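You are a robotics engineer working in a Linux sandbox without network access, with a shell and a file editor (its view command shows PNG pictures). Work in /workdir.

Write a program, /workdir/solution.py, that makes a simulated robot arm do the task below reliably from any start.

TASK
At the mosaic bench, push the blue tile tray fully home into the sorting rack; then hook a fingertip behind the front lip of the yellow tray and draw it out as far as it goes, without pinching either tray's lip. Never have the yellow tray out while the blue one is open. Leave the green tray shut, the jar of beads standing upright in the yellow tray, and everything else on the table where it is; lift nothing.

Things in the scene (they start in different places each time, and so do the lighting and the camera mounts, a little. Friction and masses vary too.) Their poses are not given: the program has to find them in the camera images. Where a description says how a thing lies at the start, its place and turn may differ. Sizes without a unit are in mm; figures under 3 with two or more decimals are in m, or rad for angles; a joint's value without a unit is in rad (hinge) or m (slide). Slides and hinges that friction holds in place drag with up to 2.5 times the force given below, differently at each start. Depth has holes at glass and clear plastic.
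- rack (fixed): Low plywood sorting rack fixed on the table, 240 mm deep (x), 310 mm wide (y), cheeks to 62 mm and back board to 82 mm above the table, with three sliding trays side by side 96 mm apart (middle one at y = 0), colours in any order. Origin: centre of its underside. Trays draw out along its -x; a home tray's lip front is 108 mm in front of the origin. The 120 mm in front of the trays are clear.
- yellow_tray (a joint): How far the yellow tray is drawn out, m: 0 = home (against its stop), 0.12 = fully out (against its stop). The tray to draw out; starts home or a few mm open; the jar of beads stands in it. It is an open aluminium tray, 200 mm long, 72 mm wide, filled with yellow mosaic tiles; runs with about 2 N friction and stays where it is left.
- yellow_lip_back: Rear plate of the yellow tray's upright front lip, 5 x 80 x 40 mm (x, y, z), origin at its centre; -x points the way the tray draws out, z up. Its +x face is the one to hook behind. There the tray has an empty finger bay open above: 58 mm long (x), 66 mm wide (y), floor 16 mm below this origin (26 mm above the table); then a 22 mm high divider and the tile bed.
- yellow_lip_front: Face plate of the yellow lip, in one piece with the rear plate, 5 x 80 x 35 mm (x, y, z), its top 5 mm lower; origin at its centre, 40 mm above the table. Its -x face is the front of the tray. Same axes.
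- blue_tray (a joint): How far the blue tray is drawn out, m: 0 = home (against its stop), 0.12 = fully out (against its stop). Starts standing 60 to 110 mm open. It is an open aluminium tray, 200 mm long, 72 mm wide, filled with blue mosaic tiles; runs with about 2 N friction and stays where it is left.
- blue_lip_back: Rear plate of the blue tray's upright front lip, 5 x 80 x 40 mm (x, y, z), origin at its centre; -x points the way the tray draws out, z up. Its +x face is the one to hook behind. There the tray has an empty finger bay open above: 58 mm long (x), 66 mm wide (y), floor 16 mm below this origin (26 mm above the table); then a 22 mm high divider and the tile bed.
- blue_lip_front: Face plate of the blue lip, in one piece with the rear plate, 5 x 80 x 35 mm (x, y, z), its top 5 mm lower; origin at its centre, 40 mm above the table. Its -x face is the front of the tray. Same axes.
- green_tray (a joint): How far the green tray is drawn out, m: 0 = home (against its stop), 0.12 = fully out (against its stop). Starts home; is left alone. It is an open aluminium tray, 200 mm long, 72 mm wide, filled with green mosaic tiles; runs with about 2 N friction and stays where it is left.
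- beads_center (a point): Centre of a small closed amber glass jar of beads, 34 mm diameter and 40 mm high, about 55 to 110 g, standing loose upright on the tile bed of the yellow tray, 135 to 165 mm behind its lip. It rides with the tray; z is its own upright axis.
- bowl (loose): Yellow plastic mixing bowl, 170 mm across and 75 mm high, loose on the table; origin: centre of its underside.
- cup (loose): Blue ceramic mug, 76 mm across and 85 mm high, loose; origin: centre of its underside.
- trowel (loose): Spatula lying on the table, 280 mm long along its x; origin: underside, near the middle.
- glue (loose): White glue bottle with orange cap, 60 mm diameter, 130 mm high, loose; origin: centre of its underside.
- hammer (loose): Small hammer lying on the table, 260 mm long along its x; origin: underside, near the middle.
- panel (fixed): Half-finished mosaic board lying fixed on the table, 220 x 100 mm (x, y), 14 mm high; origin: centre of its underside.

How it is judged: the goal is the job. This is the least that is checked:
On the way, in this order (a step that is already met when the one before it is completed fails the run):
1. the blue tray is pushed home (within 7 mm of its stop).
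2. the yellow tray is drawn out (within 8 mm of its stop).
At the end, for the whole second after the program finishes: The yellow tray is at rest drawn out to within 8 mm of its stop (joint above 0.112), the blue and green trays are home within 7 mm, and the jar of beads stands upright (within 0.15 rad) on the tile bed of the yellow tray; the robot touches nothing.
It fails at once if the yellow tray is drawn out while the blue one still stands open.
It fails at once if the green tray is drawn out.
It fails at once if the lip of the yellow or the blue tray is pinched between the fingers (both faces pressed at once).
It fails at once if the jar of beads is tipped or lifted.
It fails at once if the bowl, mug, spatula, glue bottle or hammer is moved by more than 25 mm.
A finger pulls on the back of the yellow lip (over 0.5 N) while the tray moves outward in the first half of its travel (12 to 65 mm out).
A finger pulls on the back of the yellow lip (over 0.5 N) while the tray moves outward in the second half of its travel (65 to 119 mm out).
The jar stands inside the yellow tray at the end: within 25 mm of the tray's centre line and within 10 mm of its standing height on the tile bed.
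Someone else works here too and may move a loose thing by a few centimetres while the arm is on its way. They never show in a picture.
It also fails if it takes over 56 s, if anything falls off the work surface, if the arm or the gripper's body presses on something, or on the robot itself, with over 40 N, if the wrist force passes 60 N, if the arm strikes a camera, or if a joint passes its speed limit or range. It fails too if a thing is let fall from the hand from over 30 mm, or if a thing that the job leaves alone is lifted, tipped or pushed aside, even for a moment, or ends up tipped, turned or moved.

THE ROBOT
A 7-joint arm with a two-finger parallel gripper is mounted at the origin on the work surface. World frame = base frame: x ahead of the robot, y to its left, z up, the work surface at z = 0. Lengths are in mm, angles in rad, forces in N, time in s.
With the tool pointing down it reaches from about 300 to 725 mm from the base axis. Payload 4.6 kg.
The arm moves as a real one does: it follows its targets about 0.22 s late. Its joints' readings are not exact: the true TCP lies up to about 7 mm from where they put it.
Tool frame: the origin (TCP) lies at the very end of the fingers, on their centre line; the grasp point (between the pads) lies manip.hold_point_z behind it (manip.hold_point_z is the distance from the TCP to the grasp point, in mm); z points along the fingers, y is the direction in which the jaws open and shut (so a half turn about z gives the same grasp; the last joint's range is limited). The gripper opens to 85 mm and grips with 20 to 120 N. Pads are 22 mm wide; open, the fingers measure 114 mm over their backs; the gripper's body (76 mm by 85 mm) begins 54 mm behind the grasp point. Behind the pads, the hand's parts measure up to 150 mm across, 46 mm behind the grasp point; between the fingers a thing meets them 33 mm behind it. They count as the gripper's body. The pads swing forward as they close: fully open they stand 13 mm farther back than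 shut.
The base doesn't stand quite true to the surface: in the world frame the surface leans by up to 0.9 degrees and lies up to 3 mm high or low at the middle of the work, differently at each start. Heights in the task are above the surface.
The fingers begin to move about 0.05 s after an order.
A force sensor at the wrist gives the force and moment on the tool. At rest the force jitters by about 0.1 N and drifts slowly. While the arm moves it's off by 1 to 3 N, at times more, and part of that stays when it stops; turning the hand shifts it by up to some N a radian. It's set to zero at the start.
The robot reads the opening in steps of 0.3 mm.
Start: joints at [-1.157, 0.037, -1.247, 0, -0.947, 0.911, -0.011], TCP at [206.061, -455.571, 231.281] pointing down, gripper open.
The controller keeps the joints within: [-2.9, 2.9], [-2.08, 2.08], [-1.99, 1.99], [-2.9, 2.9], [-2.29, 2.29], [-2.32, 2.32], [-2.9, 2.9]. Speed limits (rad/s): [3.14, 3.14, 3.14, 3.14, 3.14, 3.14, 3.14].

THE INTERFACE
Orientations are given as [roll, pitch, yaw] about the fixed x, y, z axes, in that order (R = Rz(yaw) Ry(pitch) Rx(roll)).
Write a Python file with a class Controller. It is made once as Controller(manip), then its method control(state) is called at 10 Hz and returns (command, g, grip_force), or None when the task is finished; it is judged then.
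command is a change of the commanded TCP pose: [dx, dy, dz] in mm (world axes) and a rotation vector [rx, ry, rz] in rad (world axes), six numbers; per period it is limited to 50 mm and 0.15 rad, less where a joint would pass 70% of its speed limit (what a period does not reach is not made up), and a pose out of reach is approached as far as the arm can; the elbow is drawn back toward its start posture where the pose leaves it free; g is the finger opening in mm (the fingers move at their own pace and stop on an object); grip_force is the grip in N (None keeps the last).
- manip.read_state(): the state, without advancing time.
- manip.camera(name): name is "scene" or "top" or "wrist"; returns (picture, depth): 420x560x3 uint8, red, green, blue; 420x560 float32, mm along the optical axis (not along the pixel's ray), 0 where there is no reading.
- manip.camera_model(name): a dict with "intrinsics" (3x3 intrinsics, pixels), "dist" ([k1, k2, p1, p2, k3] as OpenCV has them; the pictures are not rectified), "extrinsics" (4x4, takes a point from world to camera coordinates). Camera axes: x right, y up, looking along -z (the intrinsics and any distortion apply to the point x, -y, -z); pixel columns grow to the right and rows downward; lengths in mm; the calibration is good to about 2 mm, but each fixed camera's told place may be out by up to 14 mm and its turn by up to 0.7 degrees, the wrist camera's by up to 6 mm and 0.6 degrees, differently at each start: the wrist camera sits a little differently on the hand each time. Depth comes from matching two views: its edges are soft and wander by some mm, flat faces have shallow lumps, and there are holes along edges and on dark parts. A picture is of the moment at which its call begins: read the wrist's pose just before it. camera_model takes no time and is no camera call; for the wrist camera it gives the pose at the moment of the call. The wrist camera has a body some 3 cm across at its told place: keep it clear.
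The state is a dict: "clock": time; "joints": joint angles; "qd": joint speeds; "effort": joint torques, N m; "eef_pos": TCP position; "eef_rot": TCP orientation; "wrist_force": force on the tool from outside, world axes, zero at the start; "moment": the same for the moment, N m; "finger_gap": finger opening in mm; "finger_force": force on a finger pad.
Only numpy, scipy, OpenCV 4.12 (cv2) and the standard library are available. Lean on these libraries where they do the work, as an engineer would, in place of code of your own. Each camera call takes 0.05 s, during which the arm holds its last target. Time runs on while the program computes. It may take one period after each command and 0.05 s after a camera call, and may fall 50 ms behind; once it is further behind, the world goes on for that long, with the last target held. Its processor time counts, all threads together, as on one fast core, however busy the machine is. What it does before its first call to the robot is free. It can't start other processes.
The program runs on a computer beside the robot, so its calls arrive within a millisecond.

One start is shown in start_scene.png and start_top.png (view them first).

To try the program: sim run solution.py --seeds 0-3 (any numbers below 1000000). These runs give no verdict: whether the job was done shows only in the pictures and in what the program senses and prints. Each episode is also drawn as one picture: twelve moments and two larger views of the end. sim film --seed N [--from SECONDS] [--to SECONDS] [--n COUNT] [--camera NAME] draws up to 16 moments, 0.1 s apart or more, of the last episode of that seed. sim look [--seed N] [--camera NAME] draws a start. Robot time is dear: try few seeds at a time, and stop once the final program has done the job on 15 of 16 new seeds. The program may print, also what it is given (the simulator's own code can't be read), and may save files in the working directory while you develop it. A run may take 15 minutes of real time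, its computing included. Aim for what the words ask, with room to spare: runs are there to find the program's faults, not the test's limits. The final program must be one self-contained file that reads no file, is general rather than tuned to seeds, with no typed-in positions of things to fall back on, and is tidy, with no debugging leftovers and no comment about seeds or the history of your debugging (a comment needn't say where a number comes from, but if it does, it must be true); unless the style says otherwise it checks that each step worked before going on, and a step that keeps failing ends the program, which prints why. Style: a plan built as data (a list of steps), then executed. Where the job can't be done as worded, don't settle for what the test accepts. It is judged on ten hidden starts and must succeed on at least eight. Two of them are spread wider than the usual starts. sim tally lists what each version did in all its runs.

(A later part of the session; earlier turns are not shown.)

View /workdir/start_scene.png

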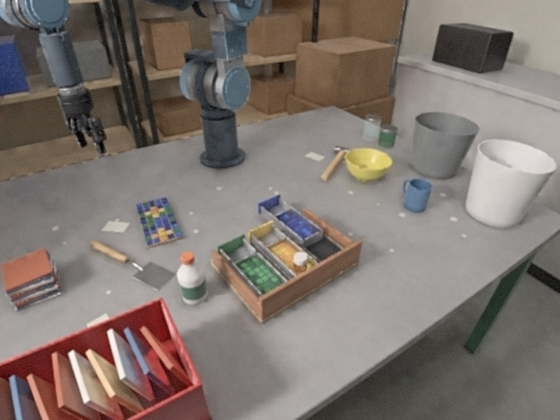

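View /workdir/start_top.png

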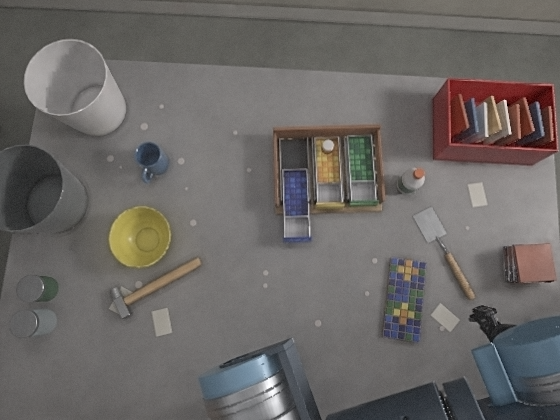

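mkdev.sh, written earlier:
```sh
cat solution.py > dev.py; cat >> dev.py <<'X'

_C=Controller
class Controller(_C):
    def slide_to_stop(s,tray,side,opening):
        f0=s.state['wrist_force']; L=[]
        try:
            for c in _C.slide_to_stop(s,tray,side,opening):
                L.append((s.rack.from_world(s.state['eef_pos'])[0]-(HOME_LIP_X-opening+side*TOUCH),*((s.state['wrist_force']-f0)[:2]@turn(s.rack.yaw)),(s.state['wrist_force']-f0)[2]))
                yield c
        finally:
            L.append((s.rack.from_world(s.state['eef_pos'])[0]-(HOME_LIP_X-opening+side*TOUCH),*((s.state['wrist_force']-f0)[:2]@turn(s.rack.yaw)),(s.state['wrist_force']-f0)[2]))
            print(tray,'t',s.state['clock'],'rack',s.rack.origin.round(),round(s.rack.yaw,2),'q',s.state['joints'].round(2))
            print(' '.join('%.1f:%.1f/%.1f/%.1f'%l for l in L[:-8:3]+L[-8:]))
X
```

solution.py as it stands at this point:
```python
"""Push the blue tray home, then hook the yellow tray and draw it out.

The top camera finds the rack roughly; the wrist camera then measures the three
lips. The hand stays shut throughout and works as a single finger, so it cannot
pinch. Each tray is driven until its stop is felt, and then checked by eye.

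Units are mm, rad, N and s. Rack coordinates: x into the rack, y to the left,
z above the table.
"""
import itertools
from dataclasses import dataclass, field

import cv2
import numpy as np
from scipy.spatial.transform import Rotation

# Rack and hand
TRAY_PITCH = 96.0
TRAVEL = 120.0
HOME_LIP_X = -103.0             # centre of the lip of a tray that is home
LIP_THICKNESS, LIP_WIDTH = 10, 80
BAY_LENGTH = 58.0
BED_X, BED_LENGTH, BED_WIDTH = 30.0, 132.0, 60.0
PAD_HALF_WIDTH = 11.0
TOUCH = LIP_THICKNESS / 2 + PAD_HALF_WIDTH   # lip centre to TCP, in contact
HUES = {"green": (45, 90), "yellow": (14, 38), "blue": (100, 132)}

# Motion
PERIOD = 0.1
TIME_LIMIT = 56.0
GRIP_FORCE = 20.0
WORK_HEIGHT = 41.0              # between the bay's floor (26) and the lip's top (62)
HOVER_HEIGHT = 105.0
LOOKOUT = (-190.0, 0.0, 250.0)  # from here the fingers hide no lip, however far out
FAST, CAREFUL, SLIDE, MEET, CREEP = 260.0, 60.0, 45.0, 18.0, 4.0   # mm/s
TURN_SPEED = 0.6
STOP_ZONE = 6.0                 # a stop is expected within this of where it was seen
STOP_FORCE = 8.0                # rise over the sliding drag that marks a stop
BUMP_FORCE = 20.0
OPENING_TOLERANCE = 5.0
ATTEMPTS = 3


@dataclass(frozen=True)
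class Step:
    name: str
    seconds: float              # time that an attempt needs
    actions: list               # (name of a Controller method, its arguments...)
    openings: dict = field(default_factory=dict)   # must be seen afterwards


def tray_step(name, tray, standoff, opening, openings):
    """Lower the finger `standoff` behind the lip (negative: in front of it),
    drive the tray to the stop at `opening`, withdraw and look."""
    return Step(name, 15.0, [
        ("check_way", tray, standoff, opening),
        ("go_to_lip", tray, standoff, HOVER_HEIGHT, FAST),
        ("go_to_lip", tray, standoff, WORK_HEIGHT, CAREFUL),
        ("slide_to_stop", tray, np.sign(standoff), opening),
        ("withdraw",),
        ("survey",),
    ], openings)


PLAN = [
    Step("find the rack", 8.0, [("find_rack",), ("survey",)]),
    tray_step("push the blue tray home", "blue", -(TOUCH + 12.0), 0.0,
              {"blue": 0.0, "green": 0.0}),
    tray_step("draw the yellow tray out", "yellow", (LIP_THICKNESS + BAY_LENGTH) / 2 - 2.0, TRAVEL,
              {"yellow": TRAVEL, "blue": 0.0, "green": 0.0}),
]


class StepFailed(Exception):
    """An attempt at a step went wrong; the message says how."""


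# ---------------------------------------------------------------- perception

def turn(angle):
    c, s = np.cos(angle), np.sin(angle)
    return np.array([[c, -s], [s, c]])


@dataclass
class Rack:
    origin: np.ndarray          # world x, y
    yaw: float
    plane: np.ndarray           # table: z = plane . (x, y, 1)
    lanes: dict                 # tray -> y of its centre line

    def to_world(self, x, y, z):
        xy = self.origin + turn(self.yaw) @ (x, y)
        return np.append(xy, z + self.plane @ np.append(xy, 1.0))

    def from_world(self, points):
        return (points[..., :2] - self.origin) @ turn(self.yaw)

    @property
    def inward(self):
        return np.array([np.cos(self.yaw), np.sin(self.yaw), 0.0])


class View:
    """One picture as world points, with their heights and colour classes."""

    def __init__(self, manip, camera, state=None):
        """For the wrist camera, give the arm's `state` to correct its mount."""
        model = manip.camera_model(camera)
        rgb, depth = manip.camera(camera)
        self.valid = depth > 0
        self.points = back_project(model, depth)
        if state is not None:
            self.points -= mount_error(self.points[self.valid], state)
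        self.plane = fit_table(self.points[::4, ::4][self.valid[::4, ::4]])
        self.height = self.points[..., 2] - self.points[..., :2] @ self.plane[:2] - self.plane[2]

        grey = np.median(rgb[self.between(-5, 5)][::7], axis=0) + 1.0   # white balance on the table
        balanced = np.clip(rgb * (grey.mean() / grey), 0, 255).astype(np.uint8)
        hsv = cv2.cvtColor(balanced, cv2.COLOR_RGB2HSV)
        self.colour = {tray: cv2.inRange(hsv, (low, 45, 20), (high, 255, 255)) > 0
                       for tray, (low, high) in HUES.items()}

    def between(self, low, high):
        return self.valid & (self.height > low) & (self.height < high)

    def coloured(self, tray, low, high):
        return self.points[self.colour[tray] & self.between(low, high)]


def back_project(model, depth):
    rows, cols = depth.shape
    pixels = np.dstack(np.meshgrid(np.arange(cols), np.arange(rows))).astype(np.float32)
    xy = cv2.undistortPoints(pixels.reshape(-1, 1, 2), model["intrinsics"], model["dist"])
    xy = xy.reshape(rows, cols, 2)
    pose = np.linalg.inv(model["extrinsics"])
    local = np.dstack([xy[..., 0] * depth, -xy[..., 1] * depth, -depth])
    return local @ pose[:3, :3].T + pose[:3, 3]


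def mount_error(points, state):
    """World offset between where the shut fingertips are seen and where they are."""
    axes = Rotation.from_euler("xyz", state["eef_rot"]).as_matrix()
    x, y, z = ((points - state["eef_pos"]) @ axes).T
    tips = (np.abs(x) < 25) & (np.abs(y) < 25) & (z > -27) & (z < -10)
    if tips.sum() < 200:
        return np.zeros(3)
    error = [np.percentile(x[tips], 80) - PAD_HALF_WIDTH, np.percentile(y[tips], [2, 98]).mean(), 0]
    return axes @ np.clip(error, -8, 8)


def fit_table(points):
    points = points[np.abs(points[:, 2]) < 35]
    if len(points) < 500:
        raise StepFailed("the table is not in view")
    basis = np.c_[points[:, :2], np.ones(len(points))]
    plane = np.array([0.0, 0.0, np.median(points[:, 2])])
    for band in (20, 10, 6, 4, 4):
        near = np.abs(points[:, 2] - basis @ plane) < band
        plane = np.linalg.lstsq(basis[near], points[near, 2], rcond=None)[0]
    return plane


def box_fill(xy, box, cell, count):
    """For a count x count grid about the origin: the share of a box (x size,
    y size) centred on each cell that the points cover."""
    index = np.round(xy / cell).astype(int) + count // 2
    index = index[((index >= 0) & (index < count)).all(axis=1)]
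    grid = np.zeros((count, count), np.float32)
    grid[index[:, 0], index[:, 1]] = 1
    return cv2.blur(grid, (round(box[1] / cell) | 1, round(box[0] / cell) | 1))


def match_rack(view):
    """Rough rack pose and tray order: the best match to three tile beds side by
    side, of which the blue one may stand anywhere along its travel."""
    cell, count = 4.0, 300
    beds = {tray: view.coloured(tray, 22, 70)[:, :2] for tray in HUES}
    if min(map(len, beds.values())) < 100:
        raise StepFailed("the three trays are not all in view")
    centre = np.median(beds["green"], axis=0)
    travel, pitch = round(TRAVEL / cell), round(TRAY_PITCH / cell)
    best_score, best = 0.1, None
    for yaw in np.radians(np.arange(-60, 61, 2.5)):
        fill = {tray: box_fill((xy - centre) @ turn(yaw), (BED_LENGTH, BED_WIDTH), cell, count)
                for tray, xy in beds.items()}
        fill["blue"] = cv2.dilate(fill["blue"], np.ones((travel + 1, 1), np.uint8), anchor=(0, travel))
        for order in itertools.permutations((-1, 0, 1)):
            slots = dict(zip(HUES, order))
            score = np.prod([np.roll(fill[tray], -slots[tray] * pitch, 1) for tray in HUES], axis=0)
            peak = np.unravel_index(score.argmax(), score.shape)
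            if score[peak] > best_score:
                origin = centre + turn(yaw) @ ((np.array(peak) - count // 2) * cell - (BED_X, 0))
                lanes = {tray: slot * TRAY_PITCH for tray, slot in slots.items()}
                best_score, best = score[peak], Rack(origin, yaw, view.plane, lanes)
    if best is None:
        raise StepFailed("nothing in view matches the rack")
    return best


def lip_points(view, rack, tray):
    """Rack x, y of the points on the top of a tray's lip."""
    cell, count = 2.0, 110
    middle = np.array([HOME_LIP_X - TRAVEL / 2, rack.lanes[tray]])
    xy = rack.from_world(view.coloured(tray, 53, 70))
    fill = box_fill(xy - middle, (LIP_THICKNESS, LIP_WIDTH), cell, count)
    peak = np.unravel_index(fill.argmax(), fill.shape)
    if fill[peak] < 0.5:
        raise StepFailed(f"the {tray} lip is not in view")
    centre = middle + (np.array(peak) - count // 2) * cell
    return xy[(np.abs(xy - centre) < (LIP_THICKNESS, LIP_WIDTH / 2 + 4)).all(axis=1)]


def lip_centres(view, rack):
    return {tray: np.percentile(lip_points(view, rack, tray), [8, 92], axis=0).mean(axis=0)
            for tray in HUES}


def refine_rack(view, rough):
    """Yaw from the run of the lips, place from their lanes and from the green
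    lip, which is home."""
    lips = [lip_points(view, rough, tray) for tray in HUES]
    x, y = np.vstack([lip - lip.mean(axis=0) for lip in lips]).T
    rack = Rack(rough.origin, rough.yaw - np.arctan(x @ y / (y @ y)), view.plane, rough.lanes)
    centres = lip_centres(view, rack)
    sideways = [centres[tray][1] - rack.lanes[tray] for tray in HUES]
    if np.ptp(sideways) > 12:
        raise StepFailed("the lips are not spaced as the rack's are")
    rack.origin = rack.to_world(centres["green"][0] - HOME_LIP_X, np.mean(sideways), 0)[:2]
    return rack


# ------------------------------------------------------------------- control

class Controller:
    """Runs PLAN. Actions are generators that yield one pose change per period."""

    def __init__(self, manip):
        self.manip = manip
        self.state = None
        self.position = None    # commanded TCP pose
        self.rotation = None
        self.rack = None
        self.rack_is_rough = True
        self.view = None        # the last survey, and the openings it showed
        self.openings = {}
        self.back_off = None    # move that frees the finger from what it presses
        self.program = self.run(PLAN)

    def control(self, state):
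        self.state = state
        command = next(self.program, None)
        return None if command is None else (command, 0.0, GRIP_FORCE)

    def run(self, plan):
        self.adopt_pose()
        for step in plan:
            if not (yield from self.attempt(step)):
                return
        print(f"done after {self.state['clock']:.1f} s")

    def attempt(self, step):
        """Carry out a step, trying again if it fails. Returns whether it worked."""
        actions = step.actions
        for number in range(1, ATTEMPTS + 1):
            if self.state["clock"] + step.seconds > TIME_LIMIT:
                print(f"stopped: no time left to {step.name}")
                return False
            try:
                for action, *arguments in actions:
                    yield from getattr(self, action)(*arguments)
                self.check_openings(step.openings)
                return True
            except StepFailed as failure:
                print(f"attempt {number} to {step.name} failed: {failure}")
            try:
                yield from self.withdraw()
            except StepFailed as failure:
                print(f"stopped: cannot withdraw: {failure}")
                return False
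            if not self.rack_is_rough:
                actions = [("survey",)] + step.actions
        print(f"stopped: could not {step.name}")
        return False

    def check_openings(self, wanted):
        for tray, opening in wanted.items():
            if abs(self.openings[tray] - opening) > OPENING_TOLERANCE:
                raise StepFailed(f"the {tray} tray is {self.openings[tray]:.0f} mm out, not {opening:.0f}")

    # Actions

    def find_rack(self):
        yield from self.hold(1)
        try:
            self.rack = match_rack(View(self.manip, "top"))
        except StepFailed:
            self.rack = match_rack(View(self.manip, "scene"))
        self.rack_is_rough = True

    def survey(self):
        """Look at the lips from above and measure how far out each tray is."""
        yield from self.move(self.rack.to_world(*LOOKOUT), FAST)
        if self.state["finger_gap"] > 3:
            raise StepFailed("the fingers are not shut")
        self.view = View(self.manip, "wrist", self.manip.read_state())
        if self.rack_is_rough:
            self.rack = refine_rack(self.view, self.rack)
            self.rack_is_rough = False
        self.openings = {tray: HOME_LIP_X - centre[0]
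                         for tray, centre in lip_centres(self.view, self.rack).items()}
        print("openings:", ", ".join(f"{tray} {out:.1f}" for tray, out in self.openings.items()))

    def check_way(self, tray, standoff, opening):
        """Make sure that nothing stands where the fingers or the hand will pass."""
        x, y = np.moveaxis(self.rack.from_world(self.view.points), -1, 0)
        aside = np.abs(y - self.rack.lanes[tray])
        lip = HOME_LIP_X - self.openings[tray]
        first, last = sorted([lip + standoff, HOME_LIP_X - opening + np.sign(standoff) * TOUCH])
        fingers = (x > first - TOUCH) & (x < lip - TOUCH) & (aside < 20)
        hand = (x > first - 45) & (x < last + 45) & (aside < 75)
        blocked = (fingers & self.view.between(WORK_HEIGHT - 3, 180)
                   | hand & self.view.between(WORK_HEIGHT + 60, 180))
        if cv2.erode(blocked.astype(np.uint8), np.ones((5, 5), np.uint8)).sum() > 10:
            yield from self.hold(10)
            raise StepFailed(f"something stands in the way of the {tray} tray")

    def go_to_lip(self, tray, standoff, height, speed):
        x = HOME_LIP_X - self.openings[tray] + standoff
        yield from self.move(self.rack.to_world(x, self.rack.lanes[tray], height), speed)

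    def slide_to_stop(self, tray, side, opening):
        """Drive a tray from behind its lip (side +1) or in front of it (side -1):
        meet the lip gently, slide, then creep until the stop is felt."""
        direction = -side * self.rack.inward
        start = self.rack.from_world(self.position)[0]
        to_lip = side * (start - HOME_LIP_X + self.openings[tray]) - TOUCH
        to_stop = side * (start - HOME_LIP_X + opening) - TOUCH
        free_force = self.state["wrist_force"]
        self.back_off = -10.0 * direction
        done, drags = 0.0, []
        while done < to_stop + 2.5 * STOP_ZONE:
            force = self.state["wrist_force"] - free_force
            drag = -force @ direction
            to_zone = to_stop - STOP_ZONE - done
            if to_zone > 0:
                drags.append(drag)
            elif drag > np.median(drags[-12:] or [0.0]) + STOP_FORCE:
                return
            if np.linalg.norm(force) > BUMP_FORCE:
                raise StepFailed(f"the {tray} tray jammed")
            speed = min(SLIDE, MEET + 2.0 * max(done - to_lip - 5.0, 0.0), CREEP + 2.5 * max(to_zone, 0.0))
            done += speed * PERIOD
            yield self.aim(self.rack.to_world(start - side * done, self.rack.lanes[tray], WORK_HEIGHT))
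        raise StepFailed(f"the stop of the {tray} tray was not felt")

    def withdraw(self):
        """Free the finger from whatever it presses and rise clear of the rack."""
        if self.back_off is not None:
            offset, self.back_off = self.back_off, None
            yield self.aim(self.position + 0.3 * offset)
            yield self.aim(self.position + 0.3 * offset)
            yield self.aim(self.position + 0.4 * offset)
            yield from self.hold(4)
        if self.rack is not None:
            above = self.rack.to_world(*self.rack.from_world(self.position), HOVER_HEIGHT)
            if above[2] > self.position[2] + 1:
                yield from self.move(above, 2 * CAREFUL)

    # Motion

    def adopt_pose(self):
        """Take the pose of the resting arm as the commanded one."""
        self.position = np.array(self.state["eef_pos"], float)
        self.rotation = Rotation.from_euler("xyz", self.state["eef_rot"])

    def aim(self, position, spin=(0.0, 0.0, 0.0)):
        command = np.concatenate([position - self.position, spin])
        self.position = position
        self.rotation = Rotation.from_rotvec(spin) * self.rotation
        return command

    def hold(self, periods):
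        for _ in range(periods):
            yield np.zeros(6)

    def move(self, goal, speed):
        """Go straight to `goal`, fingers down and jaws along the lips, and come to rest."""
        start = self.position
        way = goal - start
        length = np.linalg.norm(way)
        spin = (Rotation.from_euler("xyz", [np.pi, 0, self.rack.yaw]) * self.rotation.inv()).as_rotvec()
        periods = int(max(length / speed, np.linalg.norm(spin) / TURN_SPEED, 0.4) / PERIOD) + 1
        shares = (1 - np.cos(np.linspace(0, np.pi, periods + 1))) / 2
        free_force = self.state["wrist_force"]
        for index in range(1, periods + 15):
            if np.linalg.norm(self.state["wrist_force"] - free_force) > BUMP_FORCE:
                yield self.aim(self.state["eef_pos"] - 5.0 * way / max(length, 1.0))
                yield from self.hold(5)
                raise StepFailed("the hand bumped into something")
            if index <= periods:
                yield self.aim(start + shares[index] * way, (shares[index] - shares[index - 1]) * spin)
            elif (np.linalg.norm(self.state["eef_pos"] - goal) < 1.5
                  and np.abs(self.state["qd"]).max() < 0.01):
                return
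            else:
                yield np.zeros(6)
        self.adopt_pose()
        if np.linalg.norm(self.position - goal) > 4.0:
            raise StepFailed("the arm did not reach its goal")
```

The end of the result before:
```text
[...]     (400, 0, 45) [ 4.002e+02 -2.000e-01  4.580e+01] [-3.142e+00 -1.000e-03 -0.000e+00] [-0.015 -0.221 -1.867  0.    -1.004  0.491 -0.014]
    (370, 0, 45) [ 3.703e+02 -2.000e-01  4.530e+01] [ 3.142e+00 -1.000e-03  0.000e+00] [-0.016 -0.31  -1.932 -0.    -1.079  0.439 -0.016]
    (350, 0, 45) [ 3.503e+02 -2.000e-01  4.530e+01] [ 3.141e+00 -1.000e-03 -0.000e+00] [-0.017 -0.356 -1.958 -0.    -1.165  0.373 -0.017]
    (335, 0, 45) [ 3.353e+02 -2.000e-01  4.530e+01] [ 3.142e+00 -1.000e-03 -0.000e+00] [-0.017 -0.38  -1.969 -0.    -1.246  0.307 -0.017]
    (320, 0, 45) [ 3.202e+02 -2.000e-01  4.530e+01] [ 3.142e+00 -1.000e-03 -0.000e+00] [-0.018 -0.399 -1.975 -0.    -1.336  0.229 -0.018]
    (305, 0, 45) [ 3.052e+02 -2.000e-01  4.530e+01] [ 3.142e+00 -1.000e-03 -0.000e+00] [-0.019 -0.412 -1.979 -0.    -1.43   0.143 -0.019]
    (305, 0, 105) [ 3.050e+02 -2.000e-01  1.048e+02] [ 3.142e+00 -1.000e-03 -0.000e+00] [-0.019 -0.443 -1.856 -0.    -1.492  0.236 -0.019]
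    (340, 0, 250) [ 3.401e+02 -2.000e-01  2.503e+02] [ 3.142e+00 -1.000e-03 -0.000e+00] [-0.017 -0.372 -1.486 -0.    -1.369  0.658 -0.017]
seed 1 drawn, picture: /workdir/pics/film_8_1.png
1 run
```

```bash
cd /workdir; python3 - <<'E'
s=open('solution.py').read()
def rep(a,b):
    global s
    assert s.count(a)==1,a
    s=s.replace(a,b)
rep('''PAD_HALF_WIDTH = 11.0
''','''JAR_HEIGHT = 40.0
PAD_HALF_WIDTH = 11.0
''')
rep('''"blue": 0.0, "green": 0.0}),
]''','''"blue": 0.0, "green": 0.0}),
    Step("see that the jar stands", 1.0, [("check_jar",)]),
]''')
rep('''    def go_to_lip(''','''    def check_jar(self):
        """The jar stands if its top is its own height above the yellow tiles."""
        yield from self.hold(1)
        view = self.view
        aside = np.abs(self.rack.from_world(view.points)[..., 1] - self.rack.lanes["yellow"])
        lane = aside < BED_WIDTH / 2
        tiles = view.height[lane & view.colour["yellow"] & view.between(30, 52)]
        top = view.height[lane & view.between(70, 100)]
        if min(len(tiles), len(top)) < 100:
            raise StepFailed("the jar is not in view on the yellow tiles")
        height = np.median(top) - np.median(tiles)
        print(f"jar height: {height:.1f}")
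        if abs(height - JAR_HEIGHT) > 4:
            raise StepFailed("the jar does not stand upright")

    def go_to_lip(''')
rep('''        self.back_off = -10.0 * direction
''','''        self.back_off = -8.0 * direction
''')
rep('''            offset, self.back_off = self.back_off, None
            yield self.aim(self.position + 0.3 * offset)
            yield self.aim(self.position + 0.3 * offset)
            yield self.aim(self.position + 0.4 * offset)
            yield from self.hold(4)
''','''            pressed = self.state["eef_pos"]
            for share in (0.2, 0.6, 1.0):
                yield self.aim(pressed + share * self.back_off)
            self.back_off = None
            yield from self.hold(4)
''')
rep('''                yield from self.hold(5)
''','''                yield from self.hold(8)
                self.adopt_pose()
''')
open('solution.py','w').write(s)
E
cat > t2.py <<'E'
import pickle,glob,numpy as np
from solution import *
class M:
    def __init__(s,o): s.o=o
    def camera_model(s,n): return s.o[n][0]
    def camera(s,n): return s.o[n][1:]
for f in sorted(glob.glob('d/*')):
    m=M(pickle.load(open(f,'rb')))
    for n in('top','scene'):
        try: r=match_rack(View(m,n)); print(n,r.origin.round(),round(r.yaw,2),r.lanes)
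        except StepFailed as e: print(n,e)
E
python3 t2.py
cat solution.py > fault.py; cat >> fault.py <<'E'
_C=Controller
class Controller(_C):
    cut=set()
    def slide_to_stop(s,tray,side,opening):
        for i,c in enumerate(_C.slide_to_stop(s,tray,side,opening)):
            yield c
            if i==20 and tray not in s.cut:
                s.cut.add(tray); yield from s.hold(4); return
E
sim run fault.py --seeds 17
```

```text
top [617. -80.] -0.26 {'green': 96.0, 'yellow': 0.0, 'blue': -96.0}
scene [587. -74.] -0.26 {'green': 96.0, 'yellow': 0.0, 'blue': -96.0}
top [ 633. -115.] -0.17 {'green': -96.0, 'yellow': 0.0, 'blue': 96.0}
scene [ 603. -100.] -0.17 {'green': -96.0, 'yellow': 0.0, 'blue': 96.0}
top [639.  31.] 0.04 {'green': -96.0, 'yellow': 96.0, 'blue': 0.0}
scene [623.  49.] 0.04 {'green': -96.0, 'yellow': 96.0, 'blue': 0.0}
top [690.  45.] 0.17 {'green': 0.0, 'yellow': -96.0, 'blue': 96.0}
scene [699.  32.] 0.17 {'green': 0.0, 'yellow': -96.0, 'blue': 96.0}
seed 17: ran (42.64 s, 0.14 s of it while the program computed)
  peaks (forces smoothed over 0.04 s; joint_speed as a share of its limit): {'wrist_N': 15.17, 'joint_speed': 0.24}
  printed:
    openings: green 0.0, yellow 4.6, blue 82.1
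    openings: green 0.0, yellow 4.7, blue 32.0
    attempt 1 to push the blue tray home failed: the blue tray is 32 mm out, not 0
    openings: green -0.2, yellow 4.2, blue 31.9
    openings: green -0.1, yellow 4.4, blue -0.3
    openings: green -0.1, yellow 40.2, blue -0.5
    attempt 1 to draw the yellow tray out failed: the yellow tray is 40 mm out, not 120
    openings: green 0.0, yellow 40.3, blue -0.5
    openings: green -0.3, yellow 118.3, blue -0.5
    jar height: 39.5
    done after 41.3 s
seed 17 drawn, picture: /workdir/pics/film_9_17.png
1 run
```

```bash
cd /workdir; sim run solution.py --seeds 100-107 | grep -v drawn
```

```text
seed 100: ran (28.24 s, 0.24 s of it while the program computed)
  peaks (forces smoothed over 0.04 s; joint_speed as a share of its limit): {'wrist_N': 17.75, 'joint_speed': 0.28}
  printed:
    openings: green 0.0, yellow 3.9, blue 108.9
    openings: green -0.3, yellow 3.7, blue 1.0
    openings: green -0.3, yellow 119.0, blue 0.9
    jar height: 39.5
    done after 26.9 s
seed 101: ran (27.27 s, 0.28 s of it while the program computed)
  peaks (forces smoothed over 0.04 s; joint_speed as a share of its limit): {'wrist_N': 16.55, 'joint_speed': 0.3}
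  printed:
    openings: green -0.0, yellow 1.4, blue 77.7
    openings: green -0.0, yellow 1.4, blue 0.5
    openings: green 0.3, yellow 119.4, blue 0.7
    jar height: 39.2
    done after 26.0 s
seed 102: ran (28.23 s, 0.43 s of it while the program computed)
  peaks (forces smoothed over 0.04 s; joint_speed as a share of its limit): {'wrist_N': 16.82, 'joint_speed': 0.32}
  printed:
    openings: green 0.0, yellow 1.3, blue 91.1
    openings: green 0.1, yellow 1.4, blue 1.5
    openings: green 0.1, yellow 119.5, blue 1.3
    jar height: 39.5
    done after 26.9 s
seed 103: ran (28.07 s, 0.17 s of it while the program computed)
  peaks (forces smoothed over 0.04 s; joint_speed as a share of its limit): {'wrist_N': 16.47, 'joint_speed': 0.27}
  printed:
    openings: green 0.0, yellow 3.4, blue 101.7
    openings: green 0.3, yellow 3.6, blue 0.3
    openings: green 0.5, yellow 119.6, blue 0.2
    jar height: 39.5
    done after 26.8 s
seed 104: ran (27.22 s, 0.12 s of it while the program computed)
  peaks (forces smoothed over 0.04 s; joint_speed as a share of its limit): {'wrist_N': 16.88, 'joint_speed': 0.32}
  printed:
    openings: green -0.0, yellow 4.9, blue 71.5
    openings: green -0.6, yellow 4.7, blue -0.9
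    openings: green -0.7, yellow 116.9, blue -1.2
    jar height: 39.2
    done after 25.9 s
seed 105: ran (27.09 s, 0.29 s of it while the program computed)
  peaks (forces smoothed over 0.04 s; joint_speed as a share of its limit): {'wrist_N': 18.12, 'joint_speed': 0.29}
  printed:
    openings: green -0.0, yellow 5.8, blue 90.0
    openings: green 0.8, yellow 6.0, blue 1.2
    openings: green 0.6, yellow 119.3, blue 1.2
    jar height: 39.7
    done after 25.8 s
seed 106: ran (27.36 s, 0.16 s of it while the program computed)
  peaks (forces smoothed over 0.04 s; joint_speed as a share of its limit): {'wrist_N': 17.57, 'joint_speed': 0.29}
  printed:
    openings: green -0.0, yellow 2.7, blue 71.2
    openings: green -0.5, yellow 2.2, blue -1.3
    openings: green -0.6, yellow 118.2, blue -1.2
    jar height: 39.5
    done after 26.1 s
seed 107: ran (28.77 s, 0.37 s of it while the program computed)
  peaks (forces smoothed over 0.04 s; joint_speed as a share of its limit): {'wrist_N': 17.08, 'joint_speed': 0.28}
  printed:
    openings: green -0.0, yellow 5.0, blue 104.8
    openings: green -0.4, yellow 4.3, blue -0.1
    openings: green -0.6, yellow 118.8, blue -0.4
    jar height: 39.3
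    done after 27.5 s
8 run
```

```bash
cd /workdir; sim run solution.py --seeds 108-115 | grep -v drawn; python3 -c "
import cv2,numpy as np,glob
ims=[cv2.imread(glob.glob('pics/film_*_%d.png'%s)[0]) for s in range(100,116)]
w=[cv2.resize(i[675:,:600],(400,300),interpolation=cv2.INTER_AREA) for i in ims]
cv2.imwrite('pics/m.png',np.vstack([np.hstack(w[i:i+4]) for i in range(0,16,4)]))
d=[np.hstack([i[40:225,:300],i[490:675,900:]]) for i in ims]
cv2.imwrite('pics/z.png',np.vstack([np.hstack(d[i:i+2]) for i in range(0,16,2)]))
"; sim tally
```

View /workdir/pics/m.png

View /workdir/pics/z.png

```text
seed 108: ran (27.05 s, 0.15 s of it while the program computed)
  peaks (forces smoothed over 0.04 s; joint_speed as a share of its limit): {'wrist_N': 16.13, 'joint_speed': 0.32}
  printed:
    openings: green 0.0, yellow 8.2, blue 64.8
    openings: green -0.0, yellow 8.2, blue 0.3
    openings: green -0.1, yellow 120.1, blue 0.4
    jar height: 39.5
    done after 25.8 s
seed 109: ran (27.2 s, 0.1 s of it while the program computed)
  peaks (forces smoothed over 0.04 s; joint_speed as a share of its limit): {'wrist_N': 16.25, 'joint_speed': 0.36}
  printed:
    openings: green -0.0, yellow 4.2, blue 64.3
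    openings: green -0.0, yellow 4.4, blue -0.4
    openings: green -0.0, yellow 118.3, blue -0.3
    jar height: 39.6
    done after 25.9 s
seed 110: ran (28.29 s, 0.19 s of it while the program computed)
  peaks (forces smoothed over 0.04 s; joint_speed as a share of its limit): {'wrist_N': 16.19, 'joint_speed': 0.31}
  printed:
    openings: green 0.0, yellow 3.1, blue 99.4
    openings: green -0.4, yellow 2.4, blue -2.1
    openings: green -0.7, yellow 116.8, blue -2.2
    jar height: 39.3
    done after 27.0 s
seed 111: ran (27.15 s, 0.45 s of it while the program computed)
  peaks (forces smoothed over 0.04 s; joint_speed as a share of its limit): {'wrist_N': 15.86, 'joint_speed': 0.26}
  printed:
    openings: green -0.0, yellow 6.7, blue 84.7
    openings: green -0.6, yellow 6.0, blue -0.8
    openings: green -0.7, yellow 118.1, blue -1.1
    jar height: 39.7
    done after 25.9 s
seed 112: ran (27.67 s, 0.07 s of it while the program computed)
  peaks (forces smoothed over 0.04 s; joint_speed as a share of its limit): {'wrist_N': 13.7, 'joint_speed': 0.34}
  printed:
    openings: green 0.0, yellow 6.1, blue 70.2
    openings: green 0.4, yellow 6.2, blue -0.3
    openings: green 0.2, yellow 118.8, blue -0.3
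    jar height: 39.6
    done after 26.4 s
seed 113: ran (26.43 s, 0.13 s of it while the program computed)
  peaks (forces smoothed over 0.04 s; joint_speed as a share of its limit): {'wrist_N': 15.24, 'joint_speed': 0.27}
  printed:
    openings: green 0.0, yellow 8.3, blue 68.3
    openings: green 0.4, yellow 8.5, blue 0.1
    openings: green 0.6, yellow 119.8, blue -0.0
    jar height: 39.5
    done after 25.1 s
seed 114: ran (26.95 s, 0.15 s of it while the program computed)
  peaks (forces smoothed over 0.04 s; joint_speed as a share of its limit): {'wrist_N': 14.54, 'joint_speed': 0.22}
  printed:
    openings: green 0.0, yellow 0.6, blue 79.0
    openings: green -0.4, yellow -0.0, blue -2.1
    openings: green -0.5, yellow 118.0, blue -2.0
    jar height: 39.6
    done after 25.6 s
seed 115: ran (27.12 s, 0.33 s of it while the program computed)
  peaks (forces smoothed over 0.04 s; joint_speed as a share of its limit): {'wrist_N': 16.32, 'joint_speed': 0.24}
  printed:
    openings: green 0.0, yellow 6.9, blue 79.4
    openings: green -0.3, yellow 6.7, blue -0.4
    openings: green -0.3, yellow 118.7, blue -0.3
    jar height: 39.8
    done after 25.8 s
8 run
version 1, grab.py: 1 runs, on seeds 0; peak wrist force 0 N, highest fall 0 mm, largest shift of a thing to be left alone 0 mm
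version 2, grab.py: 4 runs, on seeds 0-3; peak wrist force 0 N, highest fall 0 mm, largest shift of a thing to be left alone 0 mm
version 3, dev.py: 2 runs, on seeds 0,3; peak wrist force 18 N, highest fall 0 mm, largest shift of a thing to be left alone 0 mm
version 4, reach.py: 1 runs, on seeds 1; peak wrist force 1 N, highest fall 0 mm, largest shift of a thing to be left alone 0 mm
version 5, fault.py: 1 runs, on seeds 17; peak wrist force 15 N, highest fall 0 mm, largest shift of a thing to be left alone 0 mm
version 6, solution.py as it stands: 16 runs, on seeds 100-115; peak wrist force 18 N, highest fall 0 mm, largest shift of a thing to be left alone 0 mm
```

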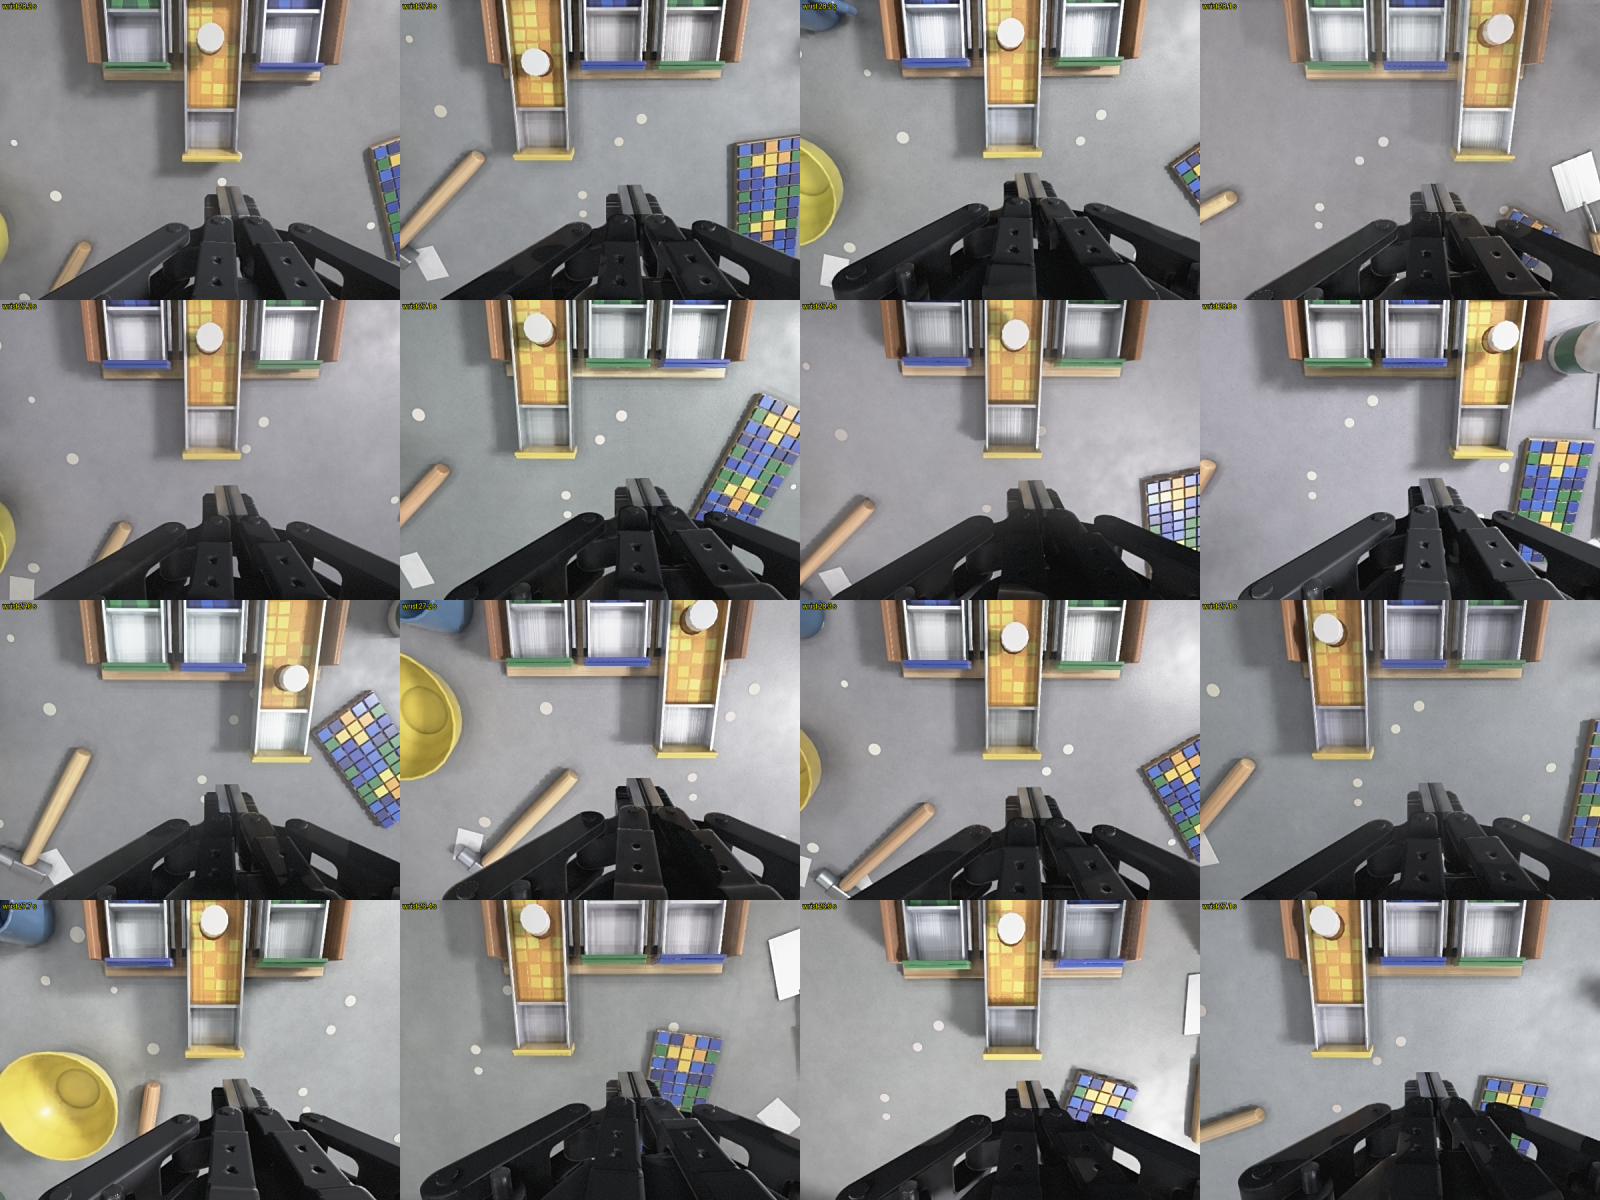

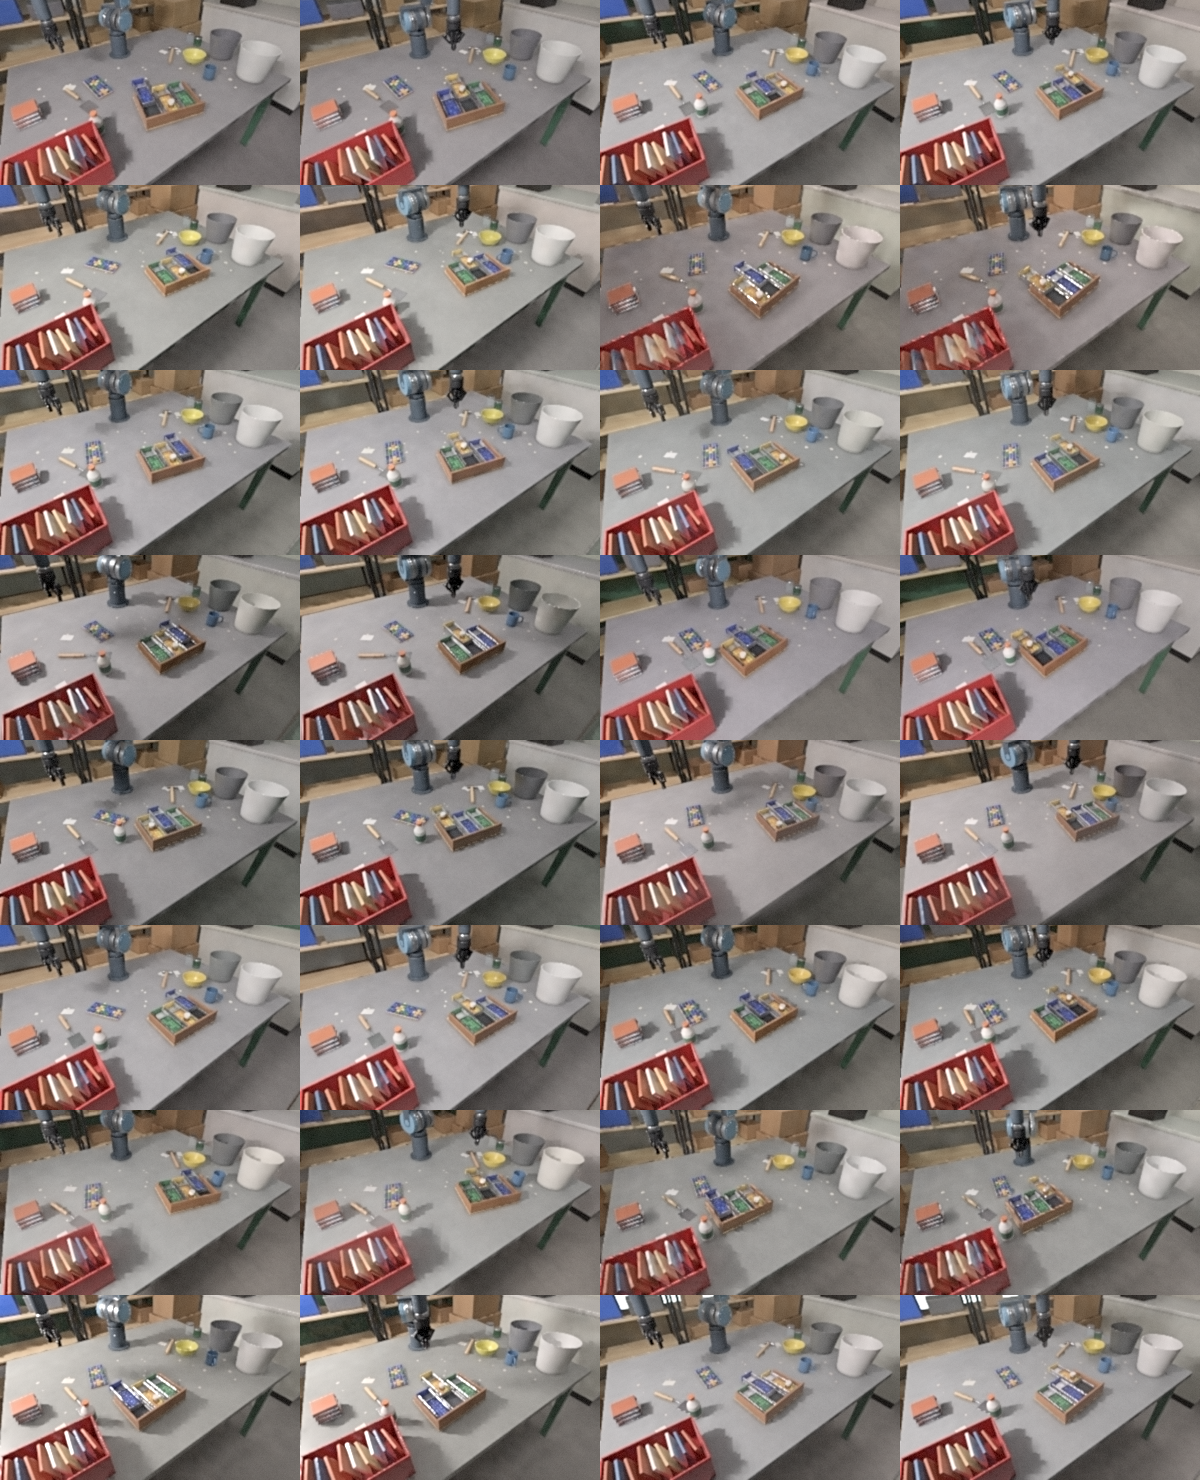

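```bash
cd /workdir; sim film --seed 108 --from 0 --to 7.5 --n 16 --camera scene;  sim film --seed 101 --from 0 --to 7.5 --n 16 --camera scene; sim film --seed 108 --from 2 --to 24 --n 16 --camera wrist; ls -t pics | head -4
```

```text
picture: /workdir/pics/part_0_108.png
picture: /workdir/pics/part_1_101.png
picture: /workdir/pics/part_2_108.png
part_2_108.png
part_1_101.png
part_0_108.png
z.png
```

View /workdir/pics/part_0_108.png

View /workdir/pics/part_2_108.png

View /workdir/pics/part_1_101.png

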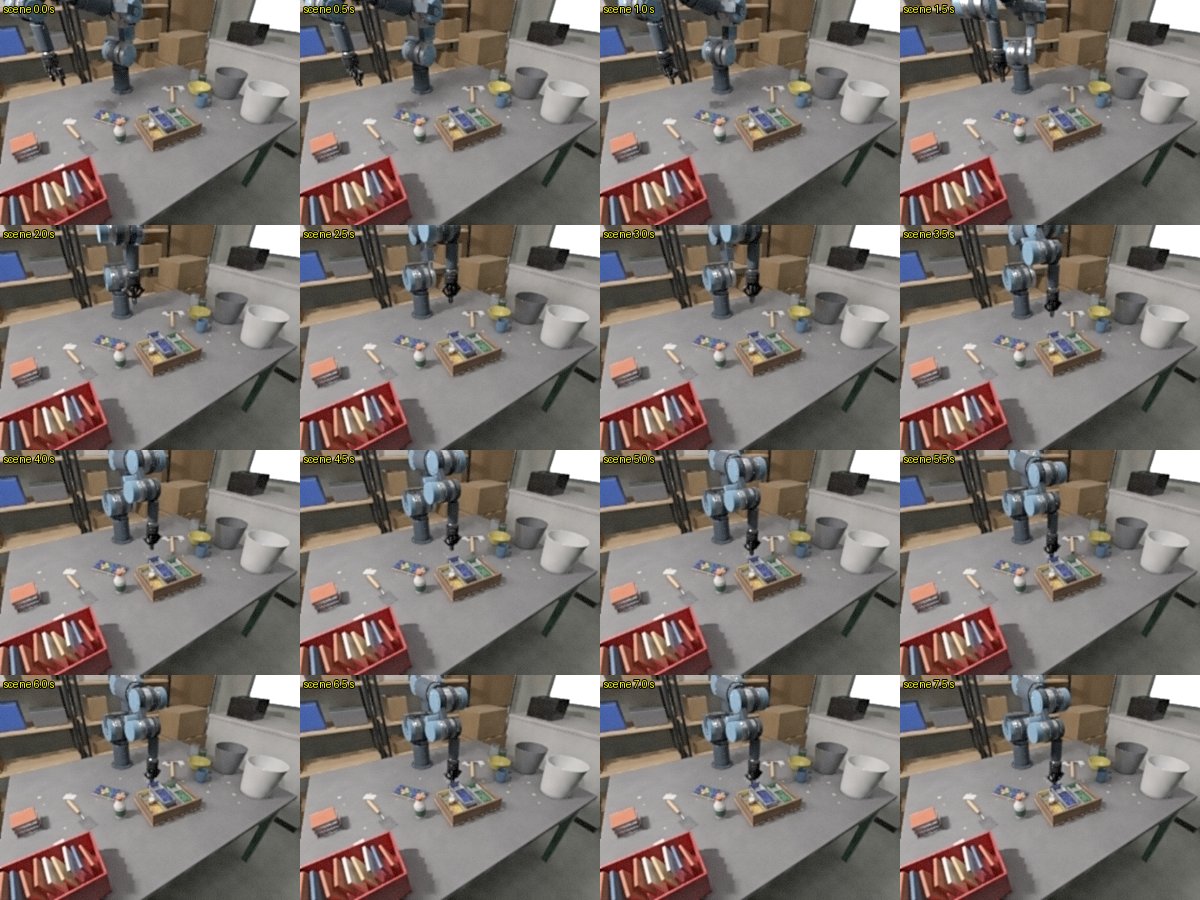

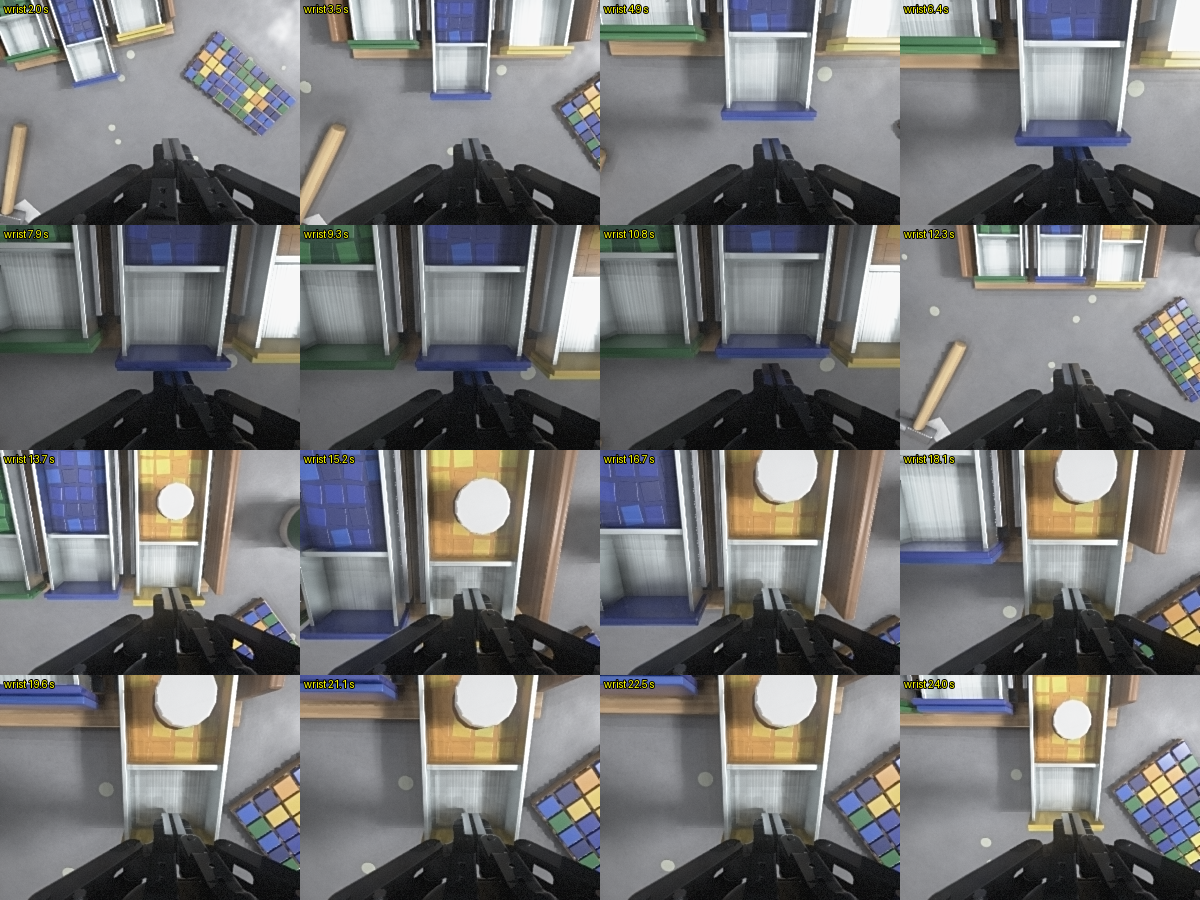

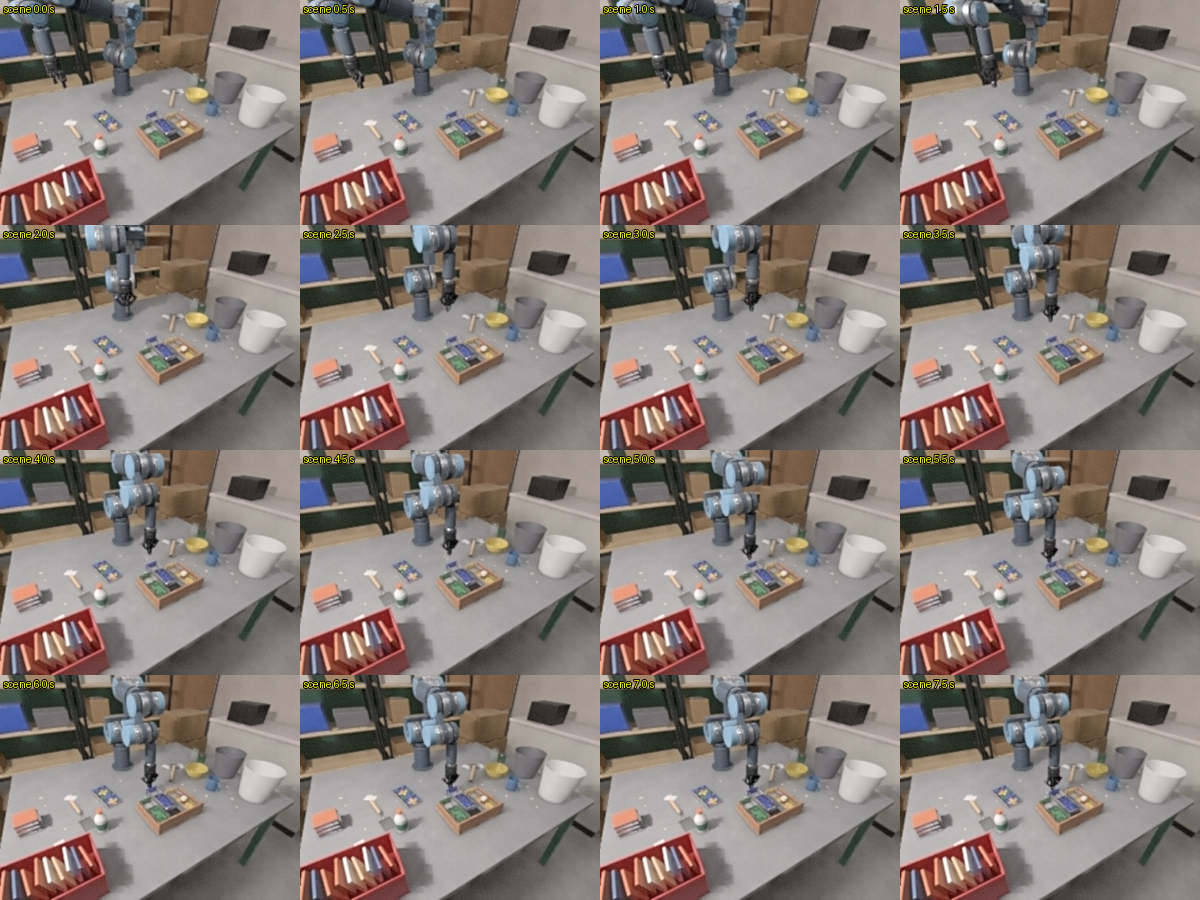

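```bash
cd /workdir; sim film --seed 101 --from 13.5 --to 24.5 --n 8 --camera wrist; rm -rf d dev.py fault.py grab.py mkdev.sh per.py reach.py t.py t2.py __pycache__; ls; sim tally | tail -1
```

View /workdir/pics/part_3_101.png

```text
picture: /workdir/pics/part_3_101.png
pics
solution.py
start_scene.png
start_top.png
version 6, solution.py as it stands: 16 runs, on seeds 100-115; peak wrist force 18 N, highest fall 0 mm, largest shift of a thing to be left alone 0 mm
```

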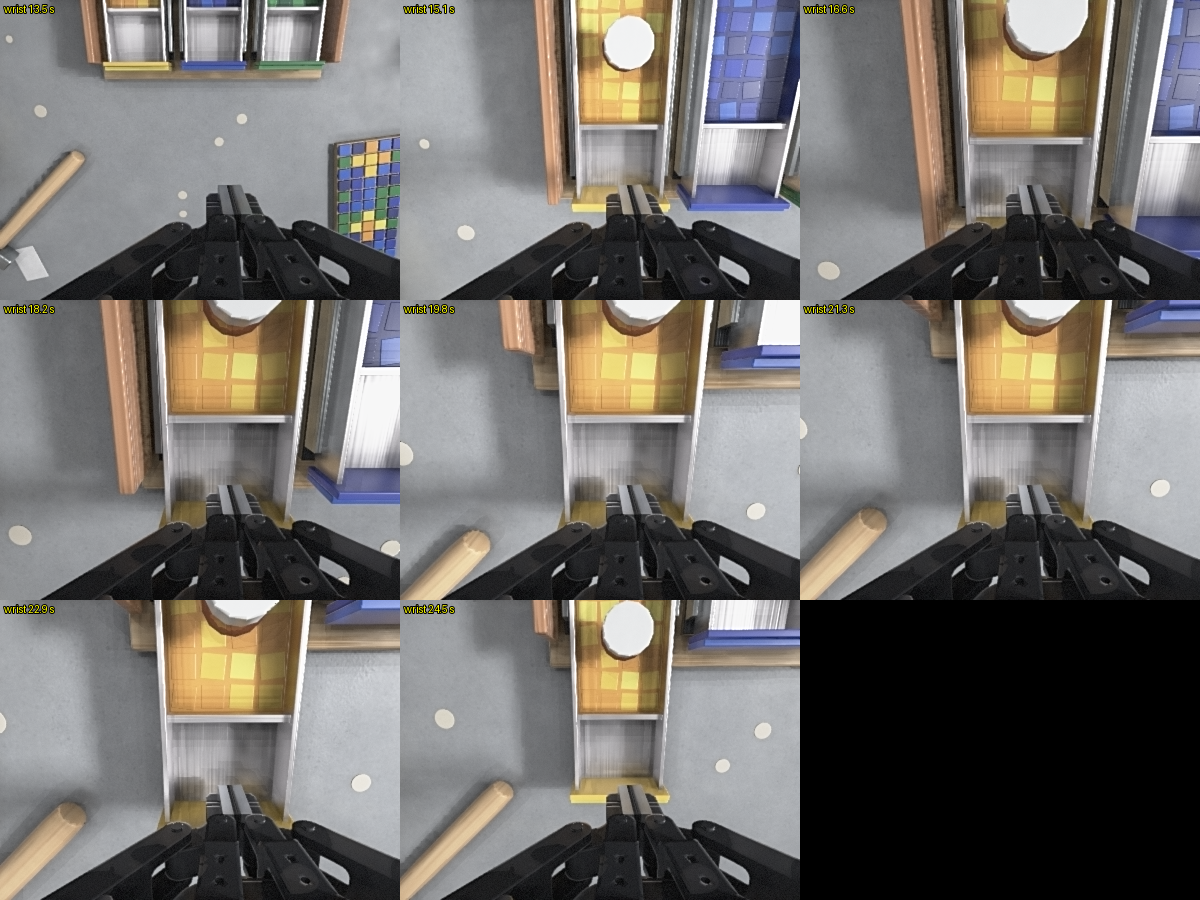

